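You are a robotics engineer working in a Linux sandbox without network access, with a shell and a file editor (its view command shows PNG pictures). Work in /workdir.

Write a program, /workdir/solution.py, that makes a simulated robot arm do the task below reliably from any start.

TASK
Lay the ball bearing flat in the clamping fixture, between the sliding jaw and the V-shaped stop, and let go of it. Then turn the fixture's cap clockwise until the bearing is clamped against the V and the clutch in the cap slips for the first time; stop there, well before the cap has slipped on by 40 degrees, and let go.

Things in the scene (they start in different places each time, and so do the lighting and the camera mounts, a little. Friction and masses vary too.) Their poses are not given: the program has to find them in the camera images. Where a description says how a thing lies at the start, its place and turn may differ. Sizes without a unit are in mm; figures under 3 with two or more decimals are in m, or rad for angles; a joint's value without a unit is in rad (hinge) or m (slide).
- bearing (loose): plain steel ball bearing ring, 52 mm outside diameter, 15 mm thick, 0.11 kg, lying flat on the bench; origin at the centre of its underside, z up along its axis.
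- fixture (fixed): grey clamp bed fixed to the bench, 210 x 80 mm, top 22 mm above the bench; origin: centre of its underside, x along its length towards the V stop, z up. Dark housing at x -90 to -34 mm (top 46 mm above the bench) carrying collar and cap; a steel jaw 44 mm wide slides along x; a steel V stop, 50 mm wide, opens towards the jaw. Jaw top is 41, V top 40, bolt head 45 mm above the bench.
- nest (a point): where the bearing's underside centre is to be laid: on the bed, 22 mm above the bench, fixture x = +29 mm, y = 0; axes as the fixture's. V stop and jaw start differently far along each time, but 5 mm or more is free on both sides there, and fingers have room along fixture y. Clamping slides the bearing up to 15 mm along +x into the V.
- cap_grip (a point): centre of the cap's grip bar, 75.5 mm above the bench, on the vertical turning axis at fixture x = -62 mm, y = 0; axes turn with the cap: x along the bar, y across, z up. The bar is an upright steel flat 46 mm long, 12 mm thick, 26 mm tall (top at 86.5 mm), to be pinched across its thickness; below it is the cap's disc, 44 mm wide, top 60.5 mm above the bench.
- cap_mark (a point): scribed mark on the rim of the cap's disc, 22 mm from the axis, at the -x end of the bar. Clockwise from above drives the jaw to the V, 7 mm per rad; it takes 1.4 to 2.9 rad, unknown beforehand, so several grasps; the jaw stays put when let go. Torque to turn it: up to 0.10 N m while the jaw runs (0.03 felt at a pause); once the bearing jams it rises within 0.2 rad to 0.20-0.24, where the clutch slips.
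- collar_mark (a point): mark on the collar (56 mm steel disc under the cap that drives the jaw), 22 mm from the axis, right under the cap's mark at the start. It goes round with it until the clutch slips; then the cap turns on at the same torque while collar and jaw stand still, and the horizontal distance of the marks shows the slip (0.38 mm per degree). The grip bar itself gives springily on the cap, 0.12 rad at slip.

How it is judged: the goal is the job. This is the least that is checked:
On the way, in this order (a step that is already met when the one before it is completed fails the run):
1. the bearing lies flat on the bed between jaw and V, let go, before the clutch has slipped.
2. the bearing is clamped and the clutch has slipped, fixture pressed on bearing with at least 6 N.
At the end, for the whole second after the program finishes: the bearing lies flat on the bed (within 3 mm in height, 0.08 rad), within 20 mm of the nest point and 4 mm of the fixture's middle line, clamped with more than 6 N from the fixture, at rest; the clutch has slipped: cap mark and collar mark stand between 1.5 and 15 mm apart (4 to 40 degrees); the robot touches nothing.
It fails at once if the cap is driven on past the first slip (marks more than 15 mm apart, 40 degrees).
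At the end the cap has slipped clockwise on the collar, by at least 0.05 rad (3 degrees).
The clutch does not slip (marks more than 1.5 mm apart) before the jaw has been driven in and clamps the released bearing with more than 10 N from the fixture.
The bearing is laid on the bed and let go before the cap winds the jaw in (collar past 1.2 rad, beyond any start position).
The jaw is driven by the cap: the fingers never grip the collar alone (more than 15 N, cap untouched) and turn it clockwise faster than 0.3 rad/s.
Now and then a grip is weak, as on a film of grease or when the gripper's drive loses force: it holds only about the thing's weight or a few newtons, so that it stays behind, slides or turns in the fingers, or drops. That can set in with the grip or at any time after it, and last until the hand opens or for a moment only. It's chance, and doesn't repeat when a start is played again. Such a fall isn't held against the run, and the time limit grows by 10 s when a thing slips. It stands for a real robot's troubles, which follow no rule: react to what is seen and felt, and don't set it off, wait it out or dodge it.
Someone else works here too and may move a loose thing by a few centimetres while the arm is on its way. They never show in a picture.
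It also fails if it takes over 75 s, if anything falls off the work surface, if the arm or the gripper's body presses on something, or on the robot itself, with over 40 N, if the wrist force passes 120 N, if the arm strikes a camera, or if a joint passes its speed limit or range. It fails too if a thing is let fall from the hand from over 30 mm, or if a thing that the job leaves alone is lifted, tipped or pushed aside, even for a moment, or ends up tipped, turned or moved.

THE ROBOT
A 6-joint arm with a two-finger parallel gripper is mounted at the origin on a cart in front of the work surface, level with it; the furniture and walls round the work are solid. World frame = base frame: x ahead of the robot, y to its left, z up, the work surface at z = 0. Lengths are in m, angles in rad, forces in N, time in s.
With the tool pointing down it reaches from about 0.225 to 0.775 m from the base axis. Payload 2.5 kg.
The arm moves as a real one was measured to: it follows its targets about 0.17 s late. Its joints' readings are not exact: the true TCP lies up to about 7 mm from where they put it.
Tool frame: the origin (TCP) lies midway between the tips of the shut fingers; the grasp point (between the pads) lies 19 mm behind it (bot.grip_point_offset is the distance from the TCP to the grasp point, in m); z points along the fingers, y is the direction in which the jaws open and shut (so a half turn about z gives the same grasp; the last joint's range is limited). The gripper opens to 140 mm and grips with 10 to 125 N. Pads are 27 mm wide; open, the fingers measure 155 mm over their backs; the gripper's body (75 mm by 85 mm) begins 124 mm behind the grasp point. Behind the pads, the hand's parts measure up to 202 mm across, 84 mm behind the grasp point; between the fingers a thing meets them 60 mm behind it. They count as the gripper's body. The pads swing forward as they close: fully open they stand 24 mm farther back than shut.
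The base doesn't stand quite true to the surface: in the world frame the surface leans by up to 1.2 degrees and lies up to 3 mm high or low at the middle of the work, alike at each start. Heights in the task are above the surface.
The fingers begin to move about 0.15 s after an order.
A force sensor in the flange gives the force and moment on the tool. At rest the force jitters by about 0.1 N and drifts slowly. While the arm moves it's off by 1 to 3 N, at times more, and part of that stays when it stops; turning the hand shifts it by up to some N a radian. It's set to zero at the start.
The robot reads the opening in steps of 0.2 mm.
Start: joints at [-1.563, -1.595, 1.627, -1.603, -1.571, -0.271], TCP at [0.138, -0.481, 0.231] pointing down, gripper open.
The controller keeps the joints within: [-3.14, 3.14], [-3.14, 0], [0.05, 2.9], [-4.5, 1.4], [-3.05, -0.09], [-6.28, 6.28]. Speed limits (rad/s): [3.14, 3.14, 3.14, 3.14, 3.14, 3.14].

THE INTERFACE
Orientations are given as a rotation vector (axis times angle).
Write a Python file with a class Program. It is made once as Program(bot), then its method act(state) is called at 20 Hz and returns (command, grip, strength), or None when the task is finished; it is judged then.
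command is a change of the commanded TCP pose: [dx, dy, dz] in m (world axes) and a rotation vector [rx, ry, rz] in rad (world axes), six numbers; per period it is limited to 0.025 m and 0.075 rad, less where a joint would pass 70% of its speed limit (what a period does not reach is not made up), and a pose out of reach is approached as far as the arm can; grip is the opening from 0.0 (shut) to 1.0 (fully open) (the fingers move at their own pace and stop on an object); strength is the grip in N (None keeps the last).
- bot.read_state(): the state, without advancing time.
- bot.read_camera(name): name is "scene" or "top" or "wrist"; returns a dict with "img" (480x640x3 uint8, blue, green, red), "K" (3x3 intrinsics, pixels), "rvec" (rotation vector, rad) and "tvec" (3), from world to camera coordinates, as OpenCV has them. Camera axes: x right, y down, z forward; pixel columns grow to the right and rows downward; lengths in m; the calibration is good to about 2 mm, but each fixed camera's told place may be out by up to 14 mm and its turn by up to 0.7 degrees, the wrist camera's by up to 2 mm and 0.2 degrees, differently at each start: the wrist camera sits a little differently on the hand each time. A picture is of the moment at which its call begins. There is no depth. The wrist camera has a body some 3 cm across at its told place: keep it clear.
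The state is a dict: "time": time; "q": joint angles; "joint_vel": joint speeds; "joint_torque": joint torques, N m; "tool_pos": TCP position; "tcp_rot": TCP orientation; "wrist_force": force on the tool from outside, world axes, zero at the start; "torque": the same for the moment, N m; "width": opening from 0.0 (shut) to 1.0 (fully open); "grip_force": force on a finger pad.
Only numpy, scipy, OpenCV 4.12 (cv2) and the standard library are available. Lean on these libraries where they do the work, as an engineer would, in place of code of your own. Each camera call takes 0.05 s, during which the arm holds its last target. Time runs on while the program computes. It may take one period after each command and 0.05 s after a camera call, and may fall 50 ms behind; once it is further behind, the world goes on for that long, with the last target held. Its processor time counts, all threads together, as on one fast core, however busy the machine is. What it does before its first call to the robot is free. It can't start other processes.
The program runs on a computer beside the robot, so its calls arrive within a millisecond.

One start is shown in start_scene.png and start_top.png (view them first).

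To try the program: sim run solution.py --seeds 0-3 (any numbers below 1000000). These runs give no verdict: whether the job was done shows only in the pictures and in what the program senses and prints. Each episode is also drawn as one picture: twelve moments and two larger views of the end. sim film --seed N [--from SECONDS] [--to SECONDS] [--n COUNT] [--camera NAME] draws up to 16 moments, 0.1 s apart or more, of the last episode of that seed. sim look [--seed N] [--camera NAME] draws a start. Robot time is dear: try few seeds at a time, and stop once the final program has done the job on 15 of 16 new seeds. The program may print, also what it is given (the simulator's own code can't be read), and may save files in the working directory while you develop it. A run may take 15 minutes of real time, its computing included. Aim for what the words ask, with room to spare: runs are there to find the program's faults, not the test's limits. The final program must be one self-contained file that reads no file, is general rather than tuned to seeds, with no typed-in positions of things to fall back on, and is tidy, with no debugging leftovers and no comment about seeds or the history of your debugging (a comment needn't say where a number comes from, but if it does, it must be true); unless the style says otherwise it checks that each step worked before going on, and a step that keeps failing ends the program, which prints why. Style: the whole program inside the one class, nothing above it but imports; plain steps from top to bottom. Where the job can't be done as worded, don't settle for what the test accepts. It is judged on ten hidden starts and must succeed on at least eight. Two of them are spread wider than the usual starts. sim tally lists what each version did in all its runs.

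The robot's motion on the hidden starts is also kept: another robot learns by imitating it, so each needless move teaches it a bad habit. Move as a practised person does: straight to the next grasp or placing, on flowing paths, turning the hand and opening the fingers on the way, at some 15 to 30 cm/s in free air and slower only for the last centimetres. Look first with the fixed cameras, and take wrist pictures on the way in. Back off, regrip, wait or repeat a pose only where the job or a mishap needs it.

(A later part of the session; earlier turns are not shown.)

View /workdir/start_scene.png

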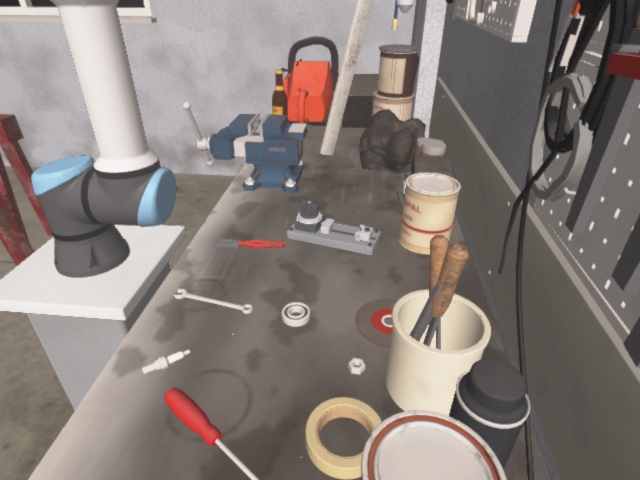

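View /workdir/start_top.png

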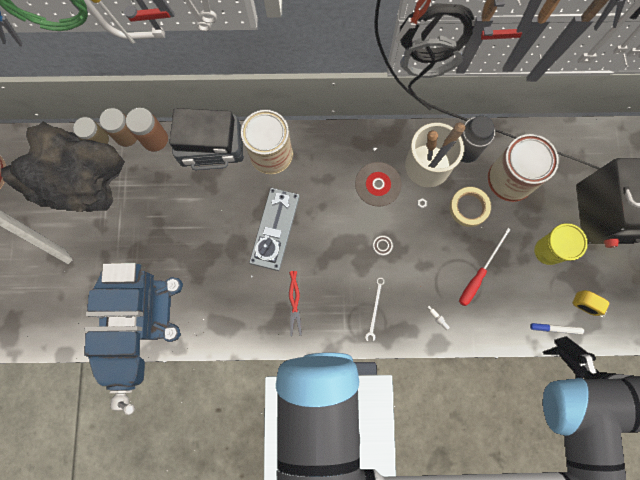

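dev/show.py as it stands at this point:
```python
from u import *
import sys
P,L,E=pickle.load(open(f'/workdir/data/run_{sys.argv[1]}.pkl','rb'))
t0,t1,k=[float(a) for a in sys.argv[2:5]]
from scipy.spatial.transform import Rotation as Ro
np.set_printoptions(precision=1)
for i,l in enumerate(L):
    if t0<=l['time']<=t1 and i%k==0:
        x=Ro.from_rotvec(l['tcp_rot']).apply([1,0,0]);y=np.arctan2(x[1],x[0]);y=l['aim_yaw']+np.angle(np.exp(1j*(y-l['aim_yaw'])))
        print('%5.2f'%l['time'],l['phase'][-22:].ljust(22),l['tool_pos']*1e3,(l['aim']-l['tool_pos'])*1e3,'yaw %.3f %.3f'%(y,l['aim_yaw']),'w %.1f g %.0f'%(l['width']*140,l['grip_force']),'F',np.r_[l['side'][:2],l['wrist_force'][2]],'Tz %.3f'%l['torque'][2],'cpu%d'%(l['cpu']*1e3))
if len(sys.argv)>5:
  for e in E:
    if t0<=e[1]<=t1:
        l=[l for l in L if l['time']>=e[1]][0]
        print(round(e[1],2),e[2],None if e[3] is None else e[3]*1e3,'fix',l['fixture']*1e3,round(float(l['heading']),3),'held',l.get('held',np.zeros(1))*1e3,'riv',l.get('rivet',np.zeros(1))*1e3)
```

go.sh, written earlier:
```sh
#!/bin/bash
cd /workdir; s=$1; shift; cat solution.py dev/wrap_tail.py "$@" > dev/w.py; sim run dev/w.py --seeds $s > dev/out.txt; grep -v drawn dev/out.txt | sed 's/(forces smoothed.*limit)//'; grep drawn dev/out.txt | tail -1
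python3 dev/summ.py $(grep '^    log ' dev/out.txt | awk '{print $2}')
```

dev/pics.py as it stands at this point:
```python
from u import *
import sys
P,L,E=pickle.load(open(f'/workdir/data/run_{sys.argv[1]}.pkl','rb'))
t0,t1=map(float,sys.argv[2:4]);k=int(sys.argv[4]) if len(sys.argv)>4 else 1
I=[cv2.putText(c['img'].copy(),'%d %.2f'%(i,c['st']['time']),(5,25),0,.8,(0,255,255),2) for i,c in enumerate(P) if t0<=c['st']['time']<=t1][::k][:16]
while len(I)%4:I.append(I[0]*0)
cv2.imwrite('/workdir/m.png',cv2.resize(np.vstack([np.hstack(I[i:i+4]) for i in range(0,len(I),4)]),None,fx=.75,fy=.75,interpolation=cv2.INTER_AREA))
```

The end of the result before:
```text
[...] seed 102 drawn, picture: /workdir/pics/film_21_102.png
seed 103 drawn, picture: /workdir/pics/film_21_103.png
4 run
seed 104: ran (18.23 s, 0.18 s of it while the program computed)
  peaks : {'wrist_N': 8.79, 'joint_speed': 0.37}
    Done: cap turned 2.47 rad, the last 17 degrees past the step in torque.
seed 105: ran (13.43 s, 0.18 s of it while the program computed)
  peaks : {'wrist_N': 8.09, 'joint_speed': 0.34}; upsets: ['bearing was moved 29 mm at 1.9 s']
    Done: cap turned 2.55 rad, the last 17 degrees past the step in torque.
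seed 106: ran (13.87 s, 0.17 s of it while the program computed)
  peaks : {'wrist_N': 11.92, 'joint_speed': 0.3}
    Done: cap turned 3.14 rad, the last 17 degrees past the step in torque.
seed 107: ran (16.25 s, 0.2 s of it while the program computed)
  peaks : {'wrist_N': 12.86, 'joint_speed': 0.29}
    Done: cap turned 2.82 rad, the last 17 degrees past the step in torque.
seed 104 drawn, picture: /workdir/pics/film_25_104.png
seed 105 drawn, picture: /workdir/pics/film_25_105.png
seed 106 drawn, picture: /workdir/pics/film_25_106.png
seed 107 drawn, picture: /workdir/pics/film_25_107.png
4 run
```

```bash
cd /workdir; sim film --seed 104 --from 2.5 --to 12 --n 16 --camera wrist; sim film --seed 107 --from 2.5 --to 10 --n 16 --camera wrist
```

```text
picture: /workdir/pics/part_0_104.png
picture: /workdir/pics/part_1_107.png
```

View /workdir/pics/part_0_104.png

View /workdir/pics/part_1_107.png

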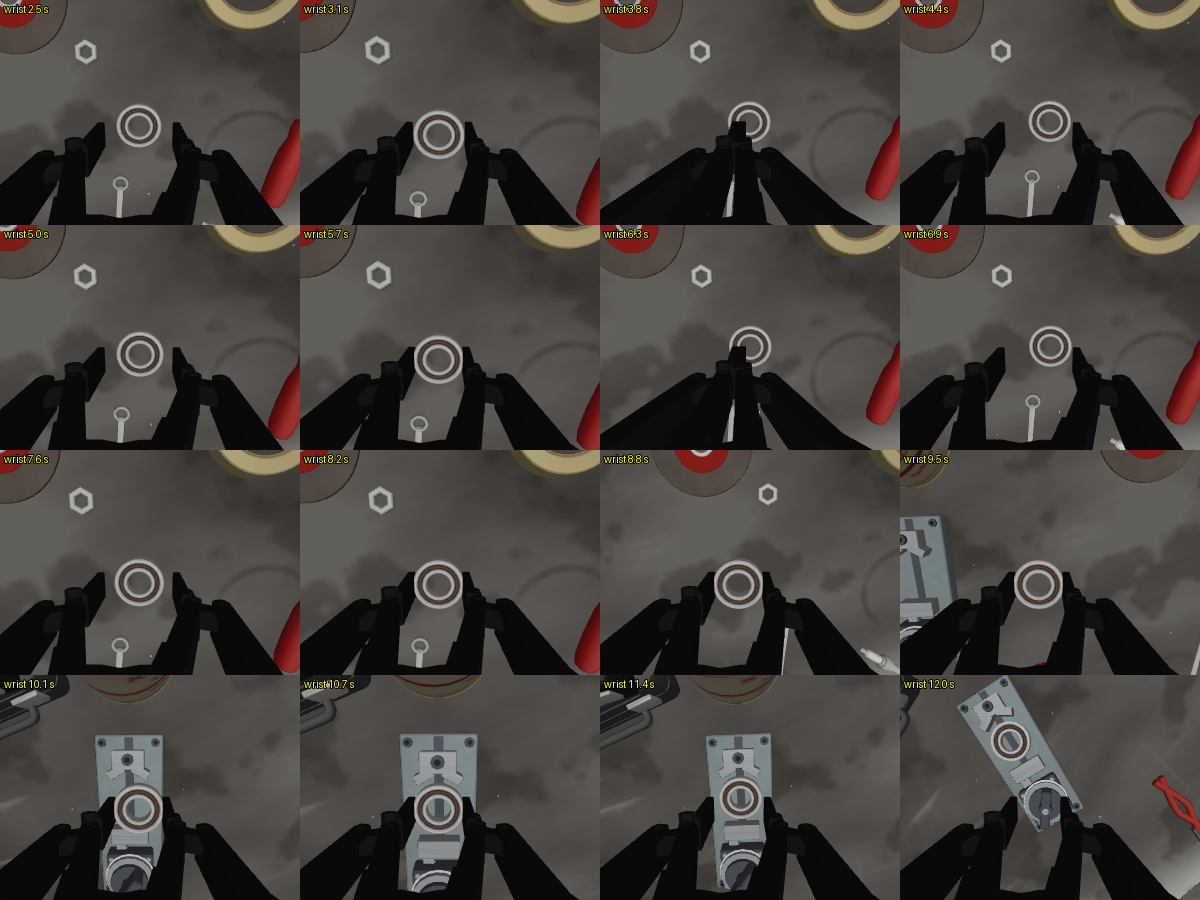

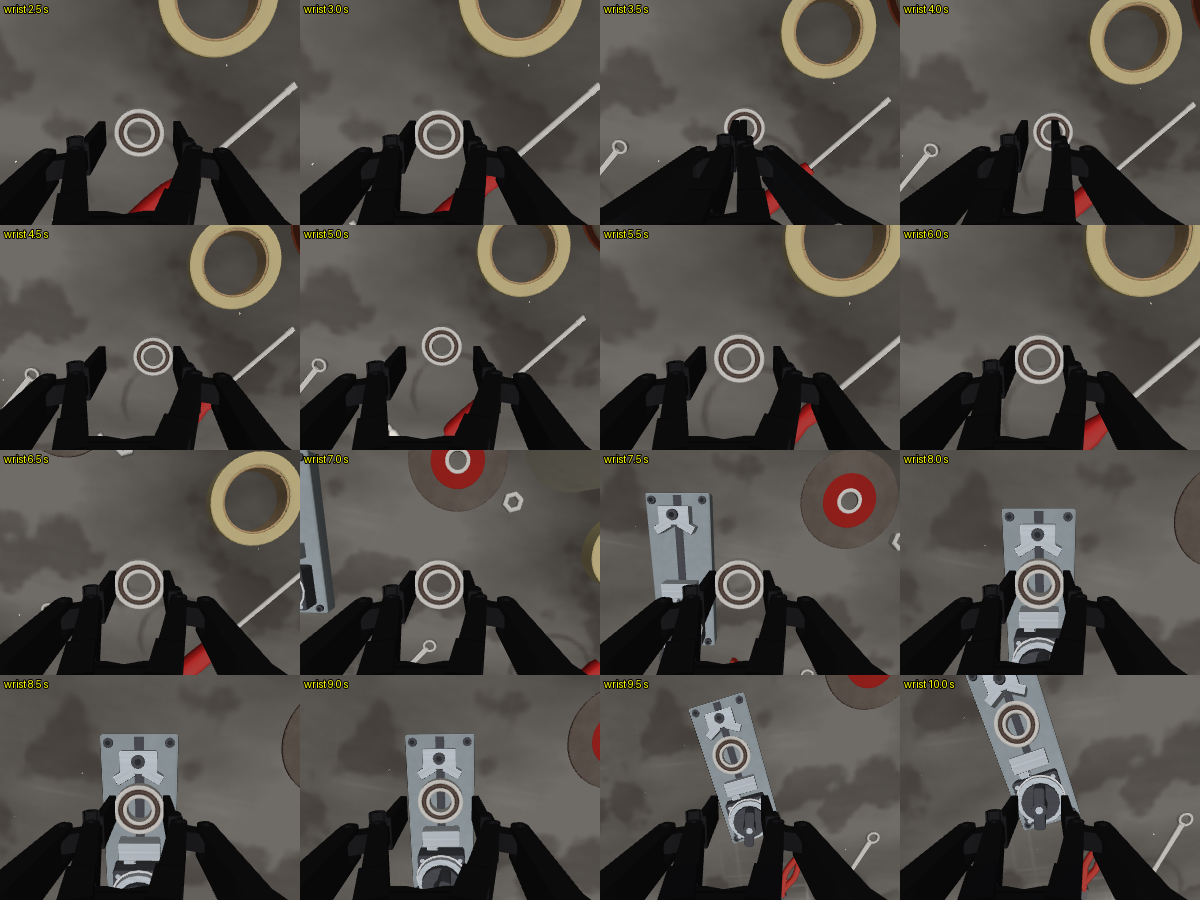

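```bash
cd /workdir; for s in 104 107 5; do dev/go.sh $s | grep -v 'printed\|drawn\|1 run'; done; python3 dev/show.py 6701 3.2 3.75 1 | cut -c1-170; python3 - <<'E'
import pickle,glob,numpy as np
for f in sorted(glob.glob('/workdir/data/run_*.pkl')):
    P,L,E=pickle.load(open(f,'rb'))
    T=[l for l in L if l['phase']=='lay_bearing/glide'];T=[l for l in T if l['time']<T[0]['time']+1.0][4:]
    print(f[-8:-4],'held z',np.round([T[0]['held'][2]*1e3,T[-1]['held'][2]*1e3],1),'width',round(min(l['width'] for l in T)*140,1),round(max(l['width'] for l in T)*140,1))
E
```

```text
seed 104: ran (13.59 s, 0.24 s of it while the program computed)
  peaks : {'wrist_N': 8.29, 'joint_speed': 0.37}
    Done: cap turned 2.47 rad, the last 17 degrees past the step in torque.
    log 5001
== 5001 pick_bearing/glid 0.0 | pick_bearing/grip 2.9 | lay_bearing/glid 3.2 | lay_bearing/touc 5.7 | lay_bearing/open 6.0 | reach_cap/glid 6.2 | turn_cap/grip 7.7 | turn_cap 8.1 | let_go/open 11.2 | let_go/glid 11.4 |  12.2
   turned 2.44 slip~17 deg, plateau 0.250, run 0.125, slip start vs expected 0.06 maxside 2.8 nest [28.6 -0.1 35.6] held [ 0.1 -0.4 -9.4] jaw [-3.8 -3.7 -3.7 -3.2] v [78.4 78.5 78.6 78.5] maxFz 16.7 cpu 22
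seed 107: ran (13.59 s, 0.24 s of it while the program computed)
  peaks : {'wrist_N': 12.99, 'joint_speed': 0.29}
    Done: cap turned 2.82 rad, the last 17 degrees past the step in torque.
    log 1189
== 1189 pick_bearing/glid 0.0 | pick_bearing/grip 2.6 | lay_bearing/glid 2.9 | lay_bearing/touc 5.4 | lay_bearing/open 5.6 | reach_cap/glid 5.8 | turn_cap/grip 7.3 | turn_cap 7.7 | let_go/open 11.2 | let_go/glid 11.4 |  12.2
   turned 2.80 slip~17 deg, plateau 0.248, run 0.066, slip start vs expected 0.02 maxside 2.2 nest [28.7  0.2 37.3] held [ 0.   0.1 -9.5] jaw [-5.8 -5.8 -5.7 -5.4] v [79.2 79.3 79.3 79.2] maxFz 15.4 cpu 22
seed 5: ran (13.47 s, 0.17 s of it while the program computed)
  peaks : {'wrist_N': 10.13, 'joint_speed': 0.28}
    Done: cap turned 2.51 rad, the last 17 degrees past the step in torque.
    log 2291
== 2291 pick_bearing/glid 0.0 | pick_bearing/grip 2.9 | lay_bearing/glid 3.3 | lay_bearing/touc 5.7 | lay_bearing/open 5.9 | reach_cap/glid 6.1 | turn_cap/grip 7.6 | turn_cap 7.9 | let_go/open 11.1 | let_go/glid 11.3 |  12.1
   turned 2.49 slip~15 deg, plateau 0.239, run 0.061, slip start vs expected 0.06 maxside 1.6 nest [28.7  0.3 37.9] held [ 0.1  0.3 -9.8] jaw [-6.4 -6.3 -6.3 -6.2] v [76.5 76.6 76.6 76.5] maxFz 12.9 cpu 19
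 3.23 pick_bearing/grip      [ 498.7 -239.1    8. ] [-0.   0.  -0.2] yaw -0.222 -0.222 w 48.9 g 40 F [-4.1  4.5 17.3] Tz 0.027 cpu0
 3.28 lay_bearing/glide      [ 498.9 -239.3    8.3] [-0.3  0.2  1.3] yaw -0.222 -0.222 w 48.9 g 39 F [-0.5  1.   6.5] Tz 0.028 cpu1
 3.33 lay_bearing/glide      [ 498.9 -239.3    8.3] [-0.3  0.2  4.8] yaw -0.222 -0.222 w 48.9 g 39 F [-0.3  0.8  5.7] Tz 0.023 cpu1
 3.38 lay_bearing/glide      [ 498.8 -239.2    8.4] [-0.1  0.3 13.8] yaw -0.222 -0.222 w 48.7 g 40 F [ 0.3 -0.5 -0.4] Tz 0.029 cpu0
 3.43 lay_bearing/glide      [ 498.6 -238.9    9.2] [ 0.3  1.3 26.1] yaw -0.222 -0.222 w 48.7 g 39 F [ 0.2  0.2 -2.1] Tz 0.031 cpu20
 3.53 lay_bearing/glide      [ 498.6 -238.9   15.6] [ 0.7  4.3 29.7] yaw -0.222 -0.222 w 50.8 g 9 F [ 0.8  0.  -0.7] Tz 0.034 cpu0
 3.58 lay_bearing/glide      [ 498.5 -238.5   20.4] [ 1.7 11.  34.8] yaw -0.222 -0.222 w 42.9 g 0 F [-0.1  0.3 -1.9] Tz 0.025 cpu1
 3.63 lay_bearing/pause      [ 498.7 -237.7   27.4] [ 1.5 10.2 27.8] yaw -0.222 -0.222 w 22.7 g 0 F [-0.2 -0.2 -1.7] Tz 0.027 cpu0
 3.68 lay_bearing/pause      [ 499.1 -235.6   35.7] [ 1.1  8.1 19.5] yaw -0.222 -0.222 w 3.2 g 0 F [ 0.1 -0.5  0.2] Tz 0.024 cpu0
 3.73 lay_bearing/pause      [ 499.9 -232.9   43.4] [ 0.4  5.4 11.8] yaw -0.222 -0.222 w 0.2 g 0 F [0.1 0.3 1. ] Tz 0.027 cpu0
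0000 held z [-9.9 -9.9] width 48.9 48.9
0500 held z [-9.4 -9.5] width 49.1 49.1
0515 held z [-9.5 -9.5] width 48.7 48.7
1189 held z [-9.5 -9.6] width 48.9 48.9
2291 held z [-9.8 -9.8] width 48.9 48.9
3061 held z [-9.8 -9.9] width 48.7 48.7
3809 held z [-9.2 -9.3] width 48.6 48.6
4710 held z [-10.3 -10.4] width 48.9 48.9
5001 held z [-9.5 -9.5] width 48.9 48.9
6648 held z [-9.6 -9.6] width 49.1 49.1
6701 held z [-9.6 -9.6] width 42.9 50.8
6804 held z [-9.8 -9.8] width 48.9 48.9
8671 held z [-10.7 -10.6] width 48.7 48.7
9146 held z [-10.2 -10.3] width 49.1 49.1
9215 held z [-9.4 -9.4] width 48.7 48.7
9272 held z [-9.5 -9.4] width 48.6 48.6
```

```bash
cd /workdir; for r in 108-111 112-115; do sim run solution.py --seeds $r | sed 's/(forces smoothed.*limit)//' | grep -v 'printed:\|drawn'; done; sim tally; python3 - <<'E'
import cv2,glob,numpy as np,re
T=[]
for s in range(100,116):
    f=sorted(glob.glob(f'/workdir/pics/film_*_{s}.png'),key=lambda f:int(re.search(r'film_(\d+)',f)[1]))[0]
    I=cv2.imread(f);T.append(cv2.putText(np.hstack([I[800:1125,170:400],cv2.resize(I[500:630,1000:1150],(375,325))]),str(s),(3,22),0,.7,(0,255,255),2))
cv2.imwrite('/workdir/m.png',cv2.convertScaleAbs(np.vstack([np.hstack(T[i:i+4]) for i in range(0,16,4)]),alpha=1.4))
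E
```

View /workdir/m.png

```text
seed 108: ran (13.06 s, 0.11 s of it while the program computed)
  peaks : {'wrist_N': 12.62, 'joint_speed': 0.33}; upsets: ['bearing was moved 27 mm at 1.7 s']
    Done: cap turned 2.46 rad, the last 17 degrees past the step in torque.
seed 109: ran (13.16 s, 0.11 s of it while the program computed)
  peaks : {'wrist_N': 16.57, 'joint_speed': 0.35}
    Done: cap turned 2.69 rad, the last 17 degrees past the step in torque.
seed 110: ran (13.23 s, 0.18 s of it while the program computed)
  peaks : {'wrist_N': 12.62, 'joint_speed': 0.29}
    Done: cap turned 2.64 rad, the last 17 degrees past the step in torque.
seed 111: ran (13.78 s, 0.18 s of it while the program computed)
  peaks : {'wrist_N': 11.94, 'joint_speed': 0.33}
    Done: cap turned 3.09 rad, the last 17 degrees past the step in torque.
4 run
seed 112: ran (13.72 s, 0.23 s of it while the program computed)
  peaks : {'wrist_N': 14.28, 'joint_speed': 0.37}
    Done: cap turned 2.42 rad, the last 17 degrees past the step in torque.
seed 113: ran (13.4 s, 0.2 s of it while the program computed)
  peaks : {'wrist_N': 14.17, 'joint_speed': 0.28}
    Done: cap turned 2.91 rad, the last 17 degrees past the step in torque.
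seed 114: ran (12.81 s, 0.21 s of it while the program computed)
  peaks : {'wrist_N': 11.33, 'joint_speed': 0.3}
    Done: cap turned 2.51 rad, the last 17 degrees past the step in torque.
seed 115: ran (13.01 s, 0.16 s of it while the program computed)
  peaks : {'wrist_N': 11.05, 'joint_speed': 0.28}
    Done: cap turned 2.37 rad, the last 17 degrees past the step in torque.
4 run
version 1, dev/dump.py: 2 runs, on seeds 0-1; peak wrist force 0 N, highest fall 0 mm
version 2, dev/explore.py: 1 runs, on seeds 0; peak wrist force 1 N, highest fall 0 mm
version 3, dev/w.py: 2 runs, on seeds 0-1; peak wrist force 11 N, highest fall 0 mm
version 4, dev/w.py: 4 runs, on seeds 2-5; peak wrist force 14 N, highest fall 0 mm
version 5, dev/w.py: 4 runs, on seeds 6-9; peak wrist force 43 N, highest fall 59 mm
version 6, dev/w.py: 4 runs, on seeds 10-13; peak wrist force 47 N, highest fall 36 mm
version 7, solution.py as it stands: 16 runs, on seeds 100-115; peak wrist force 17 N, highest fall 15 mm
version 8, dev/w.py: 3 runs, on seeds 5,104,107; peak wrist force 13 N, highest fall 0 mm
```

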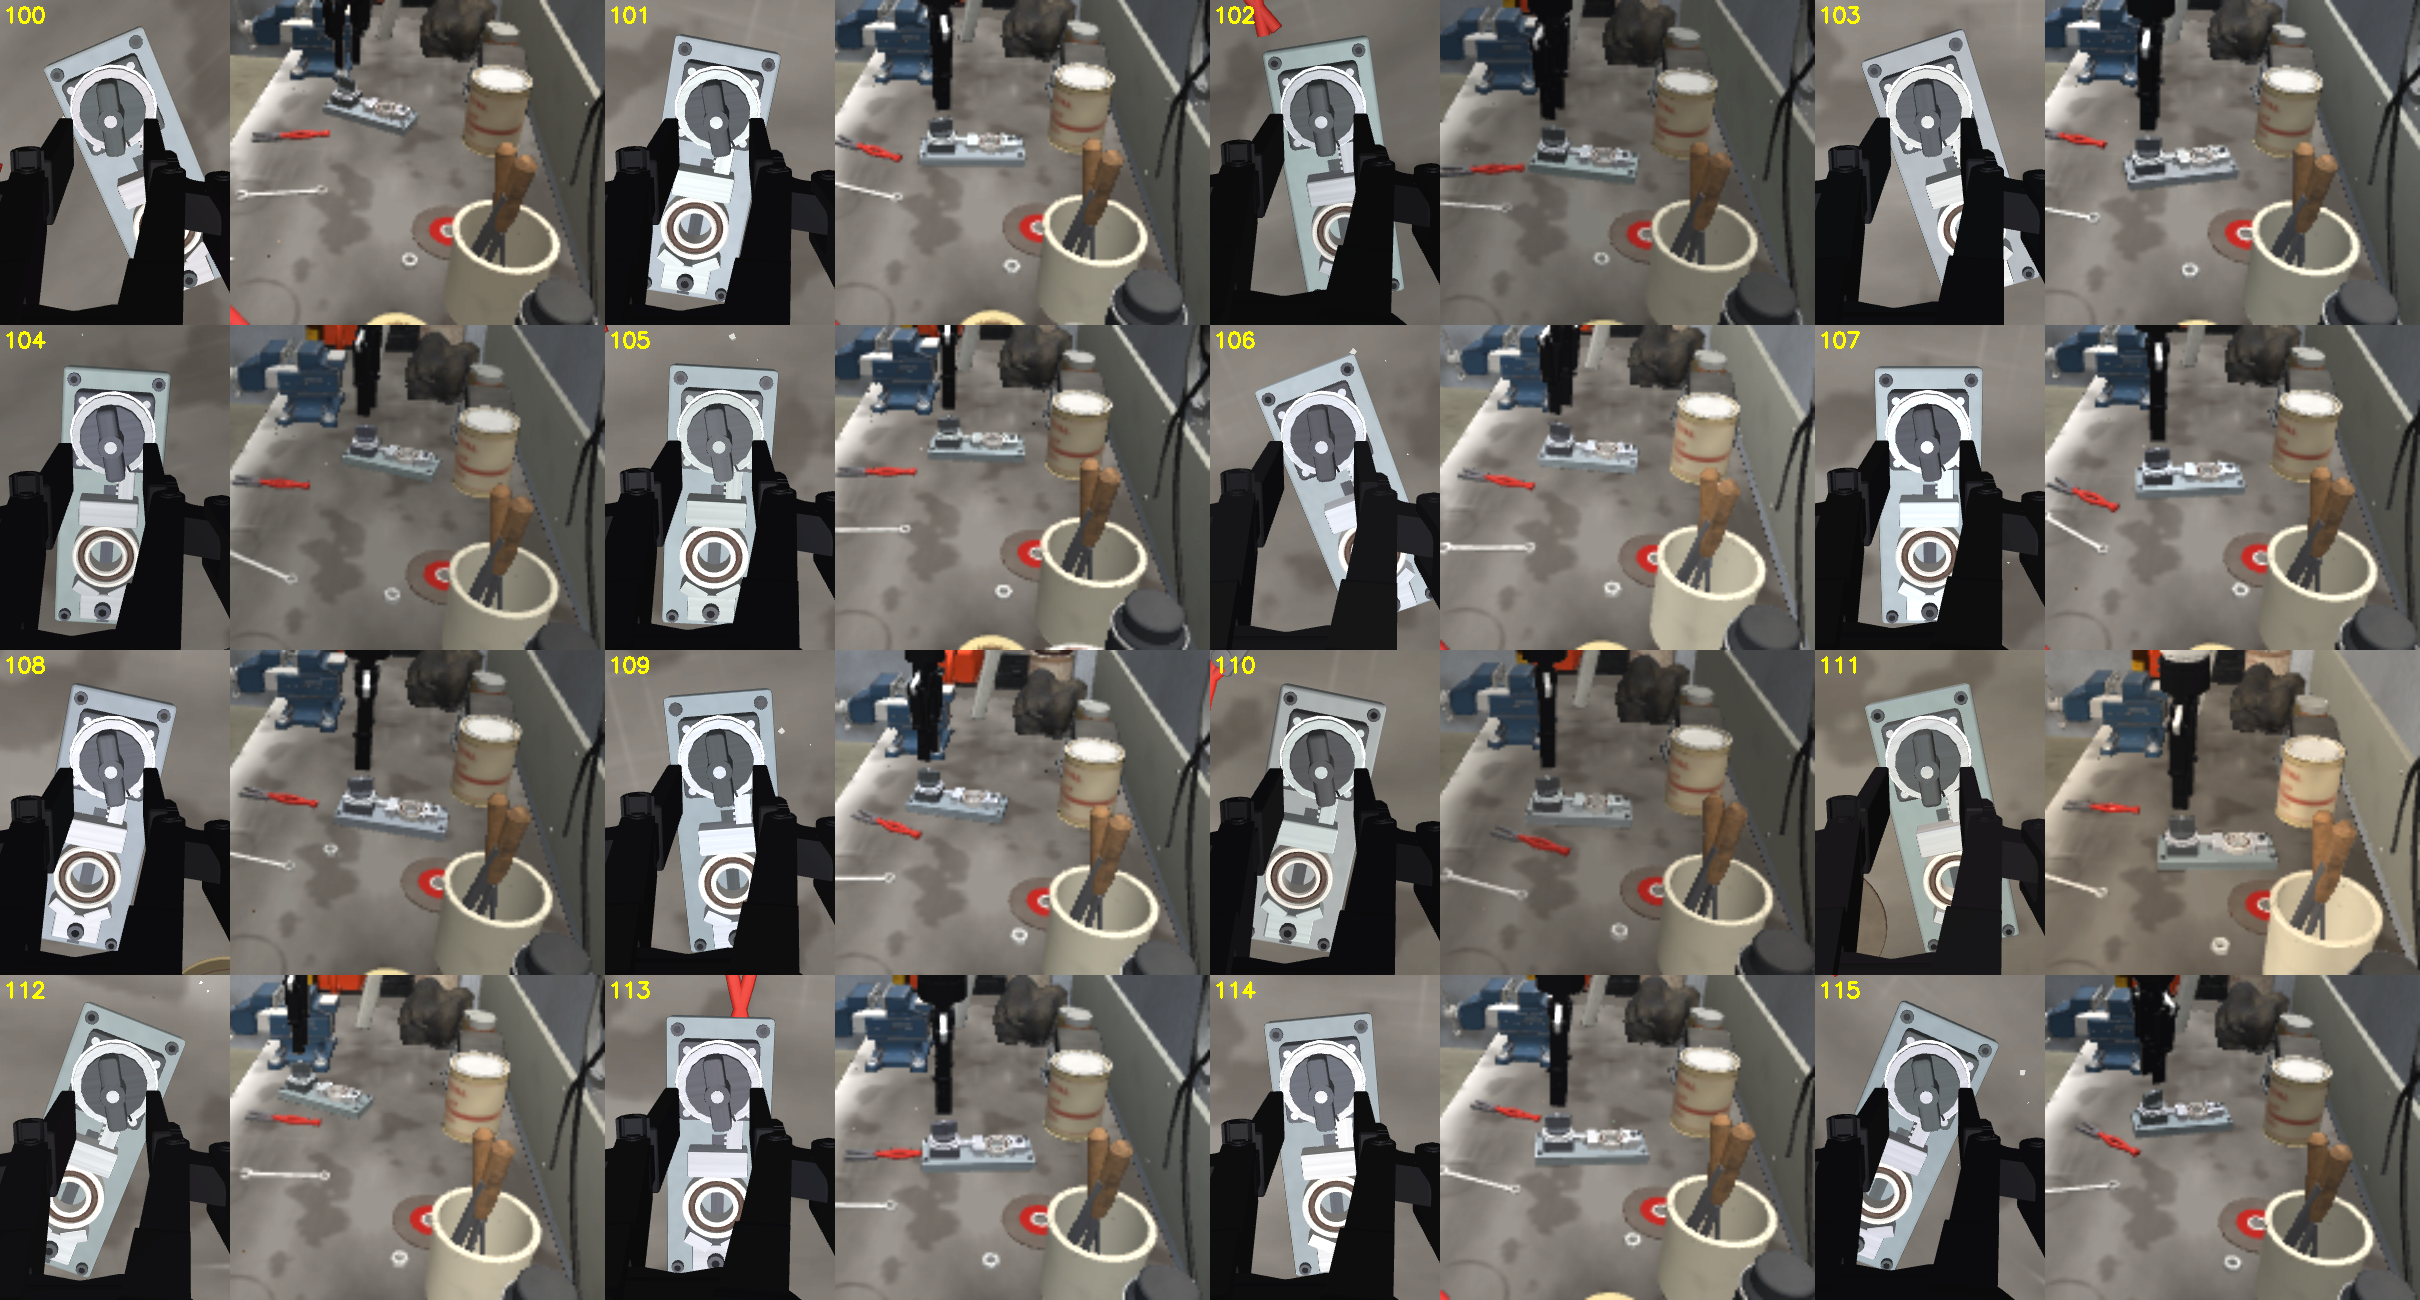

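```bash
cd /workdir; python3 - <<'E'
import cv2,glob,numpy as np,re
T=[]
for s in (101,104,105,107,108,110,113,115):
    f=sorted(glob.glob(f'/workdir/pics/film_*_{s}.png'),key=lambda f:int(re.search(r'film_(\d+)',f)[1]))[0]
    I=cv2.imread(f);T.append(cv2.putText(cv2.resize(I[860:975,228:340],None,fx=4,fy=4,interpolation=cv2.INTER_CUBIC),str(s),(3,22),0,.7,(0,255,255),2))
cv2.imwrite('/workdir/m.png',cv2.convertScaleAbs(np.vstack([np.hstack(T[i:i+4]) for i in range(0,8,4)]),alpha=1.3))
E
grep -n -i 'seed\|debug\|open(\|pickle' solution.py; head -8 solution.py; wc -l solution.py
```

View /workdir/m.png

```text
import cv2
import numpy as np
from scipy.interpolate import BPoly
from scipy.optimize import least_squares
from scipy.spatial.transform import Rotation


class Program:
568 solution.py
```

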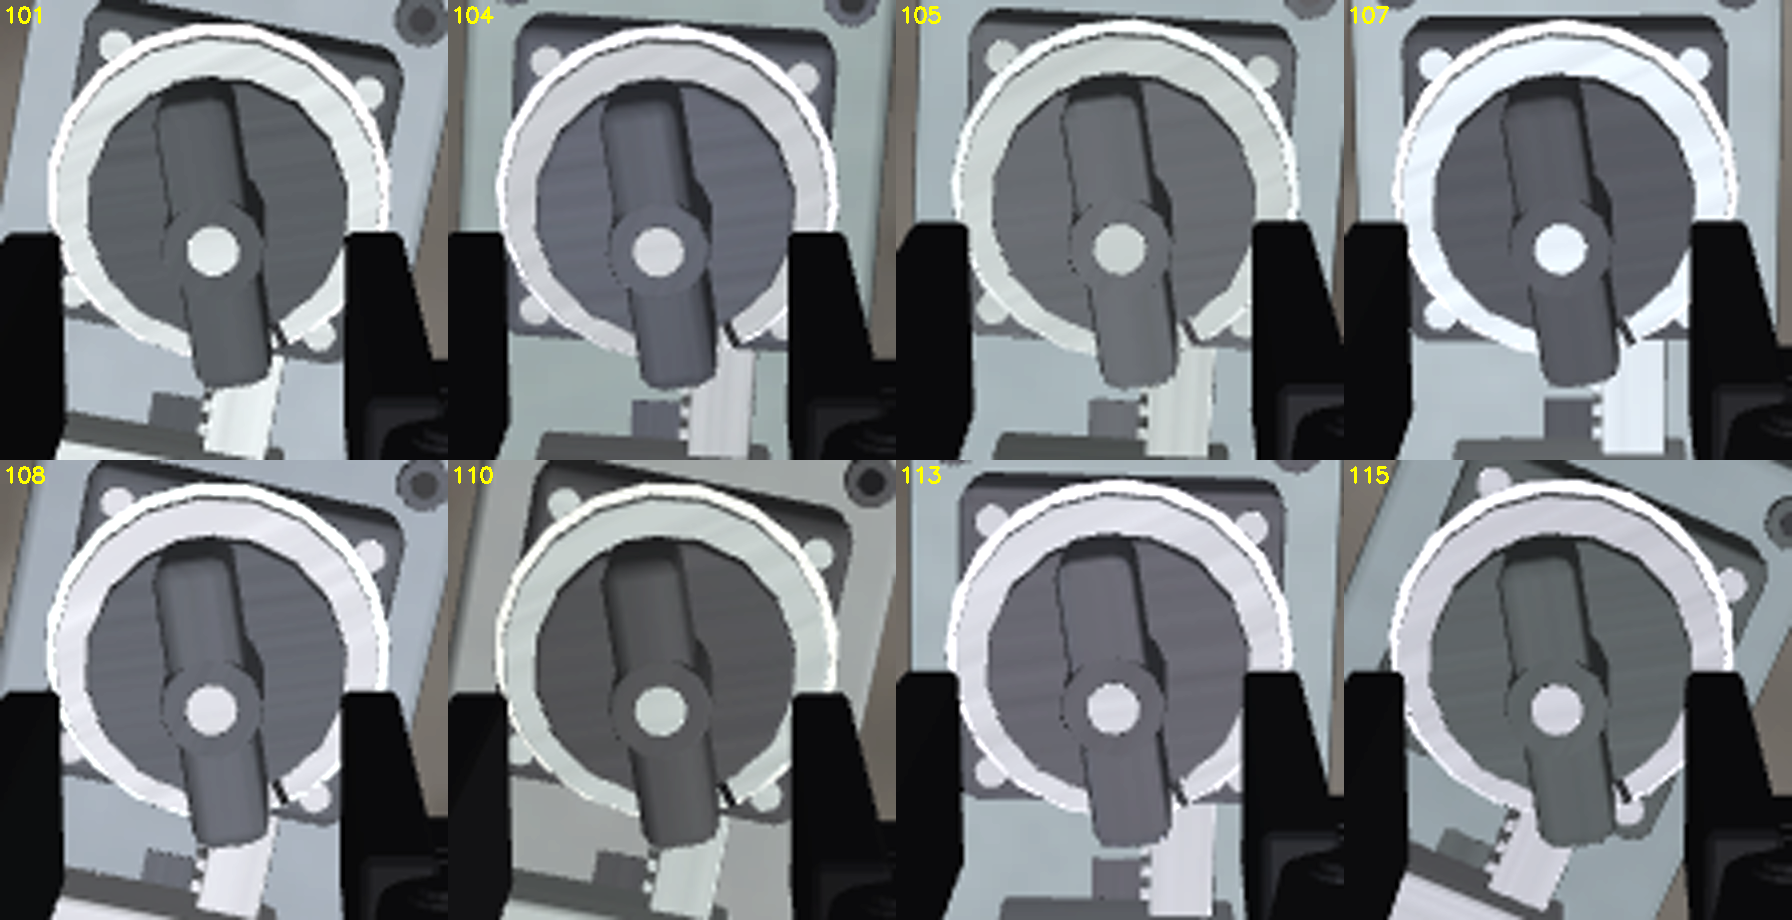

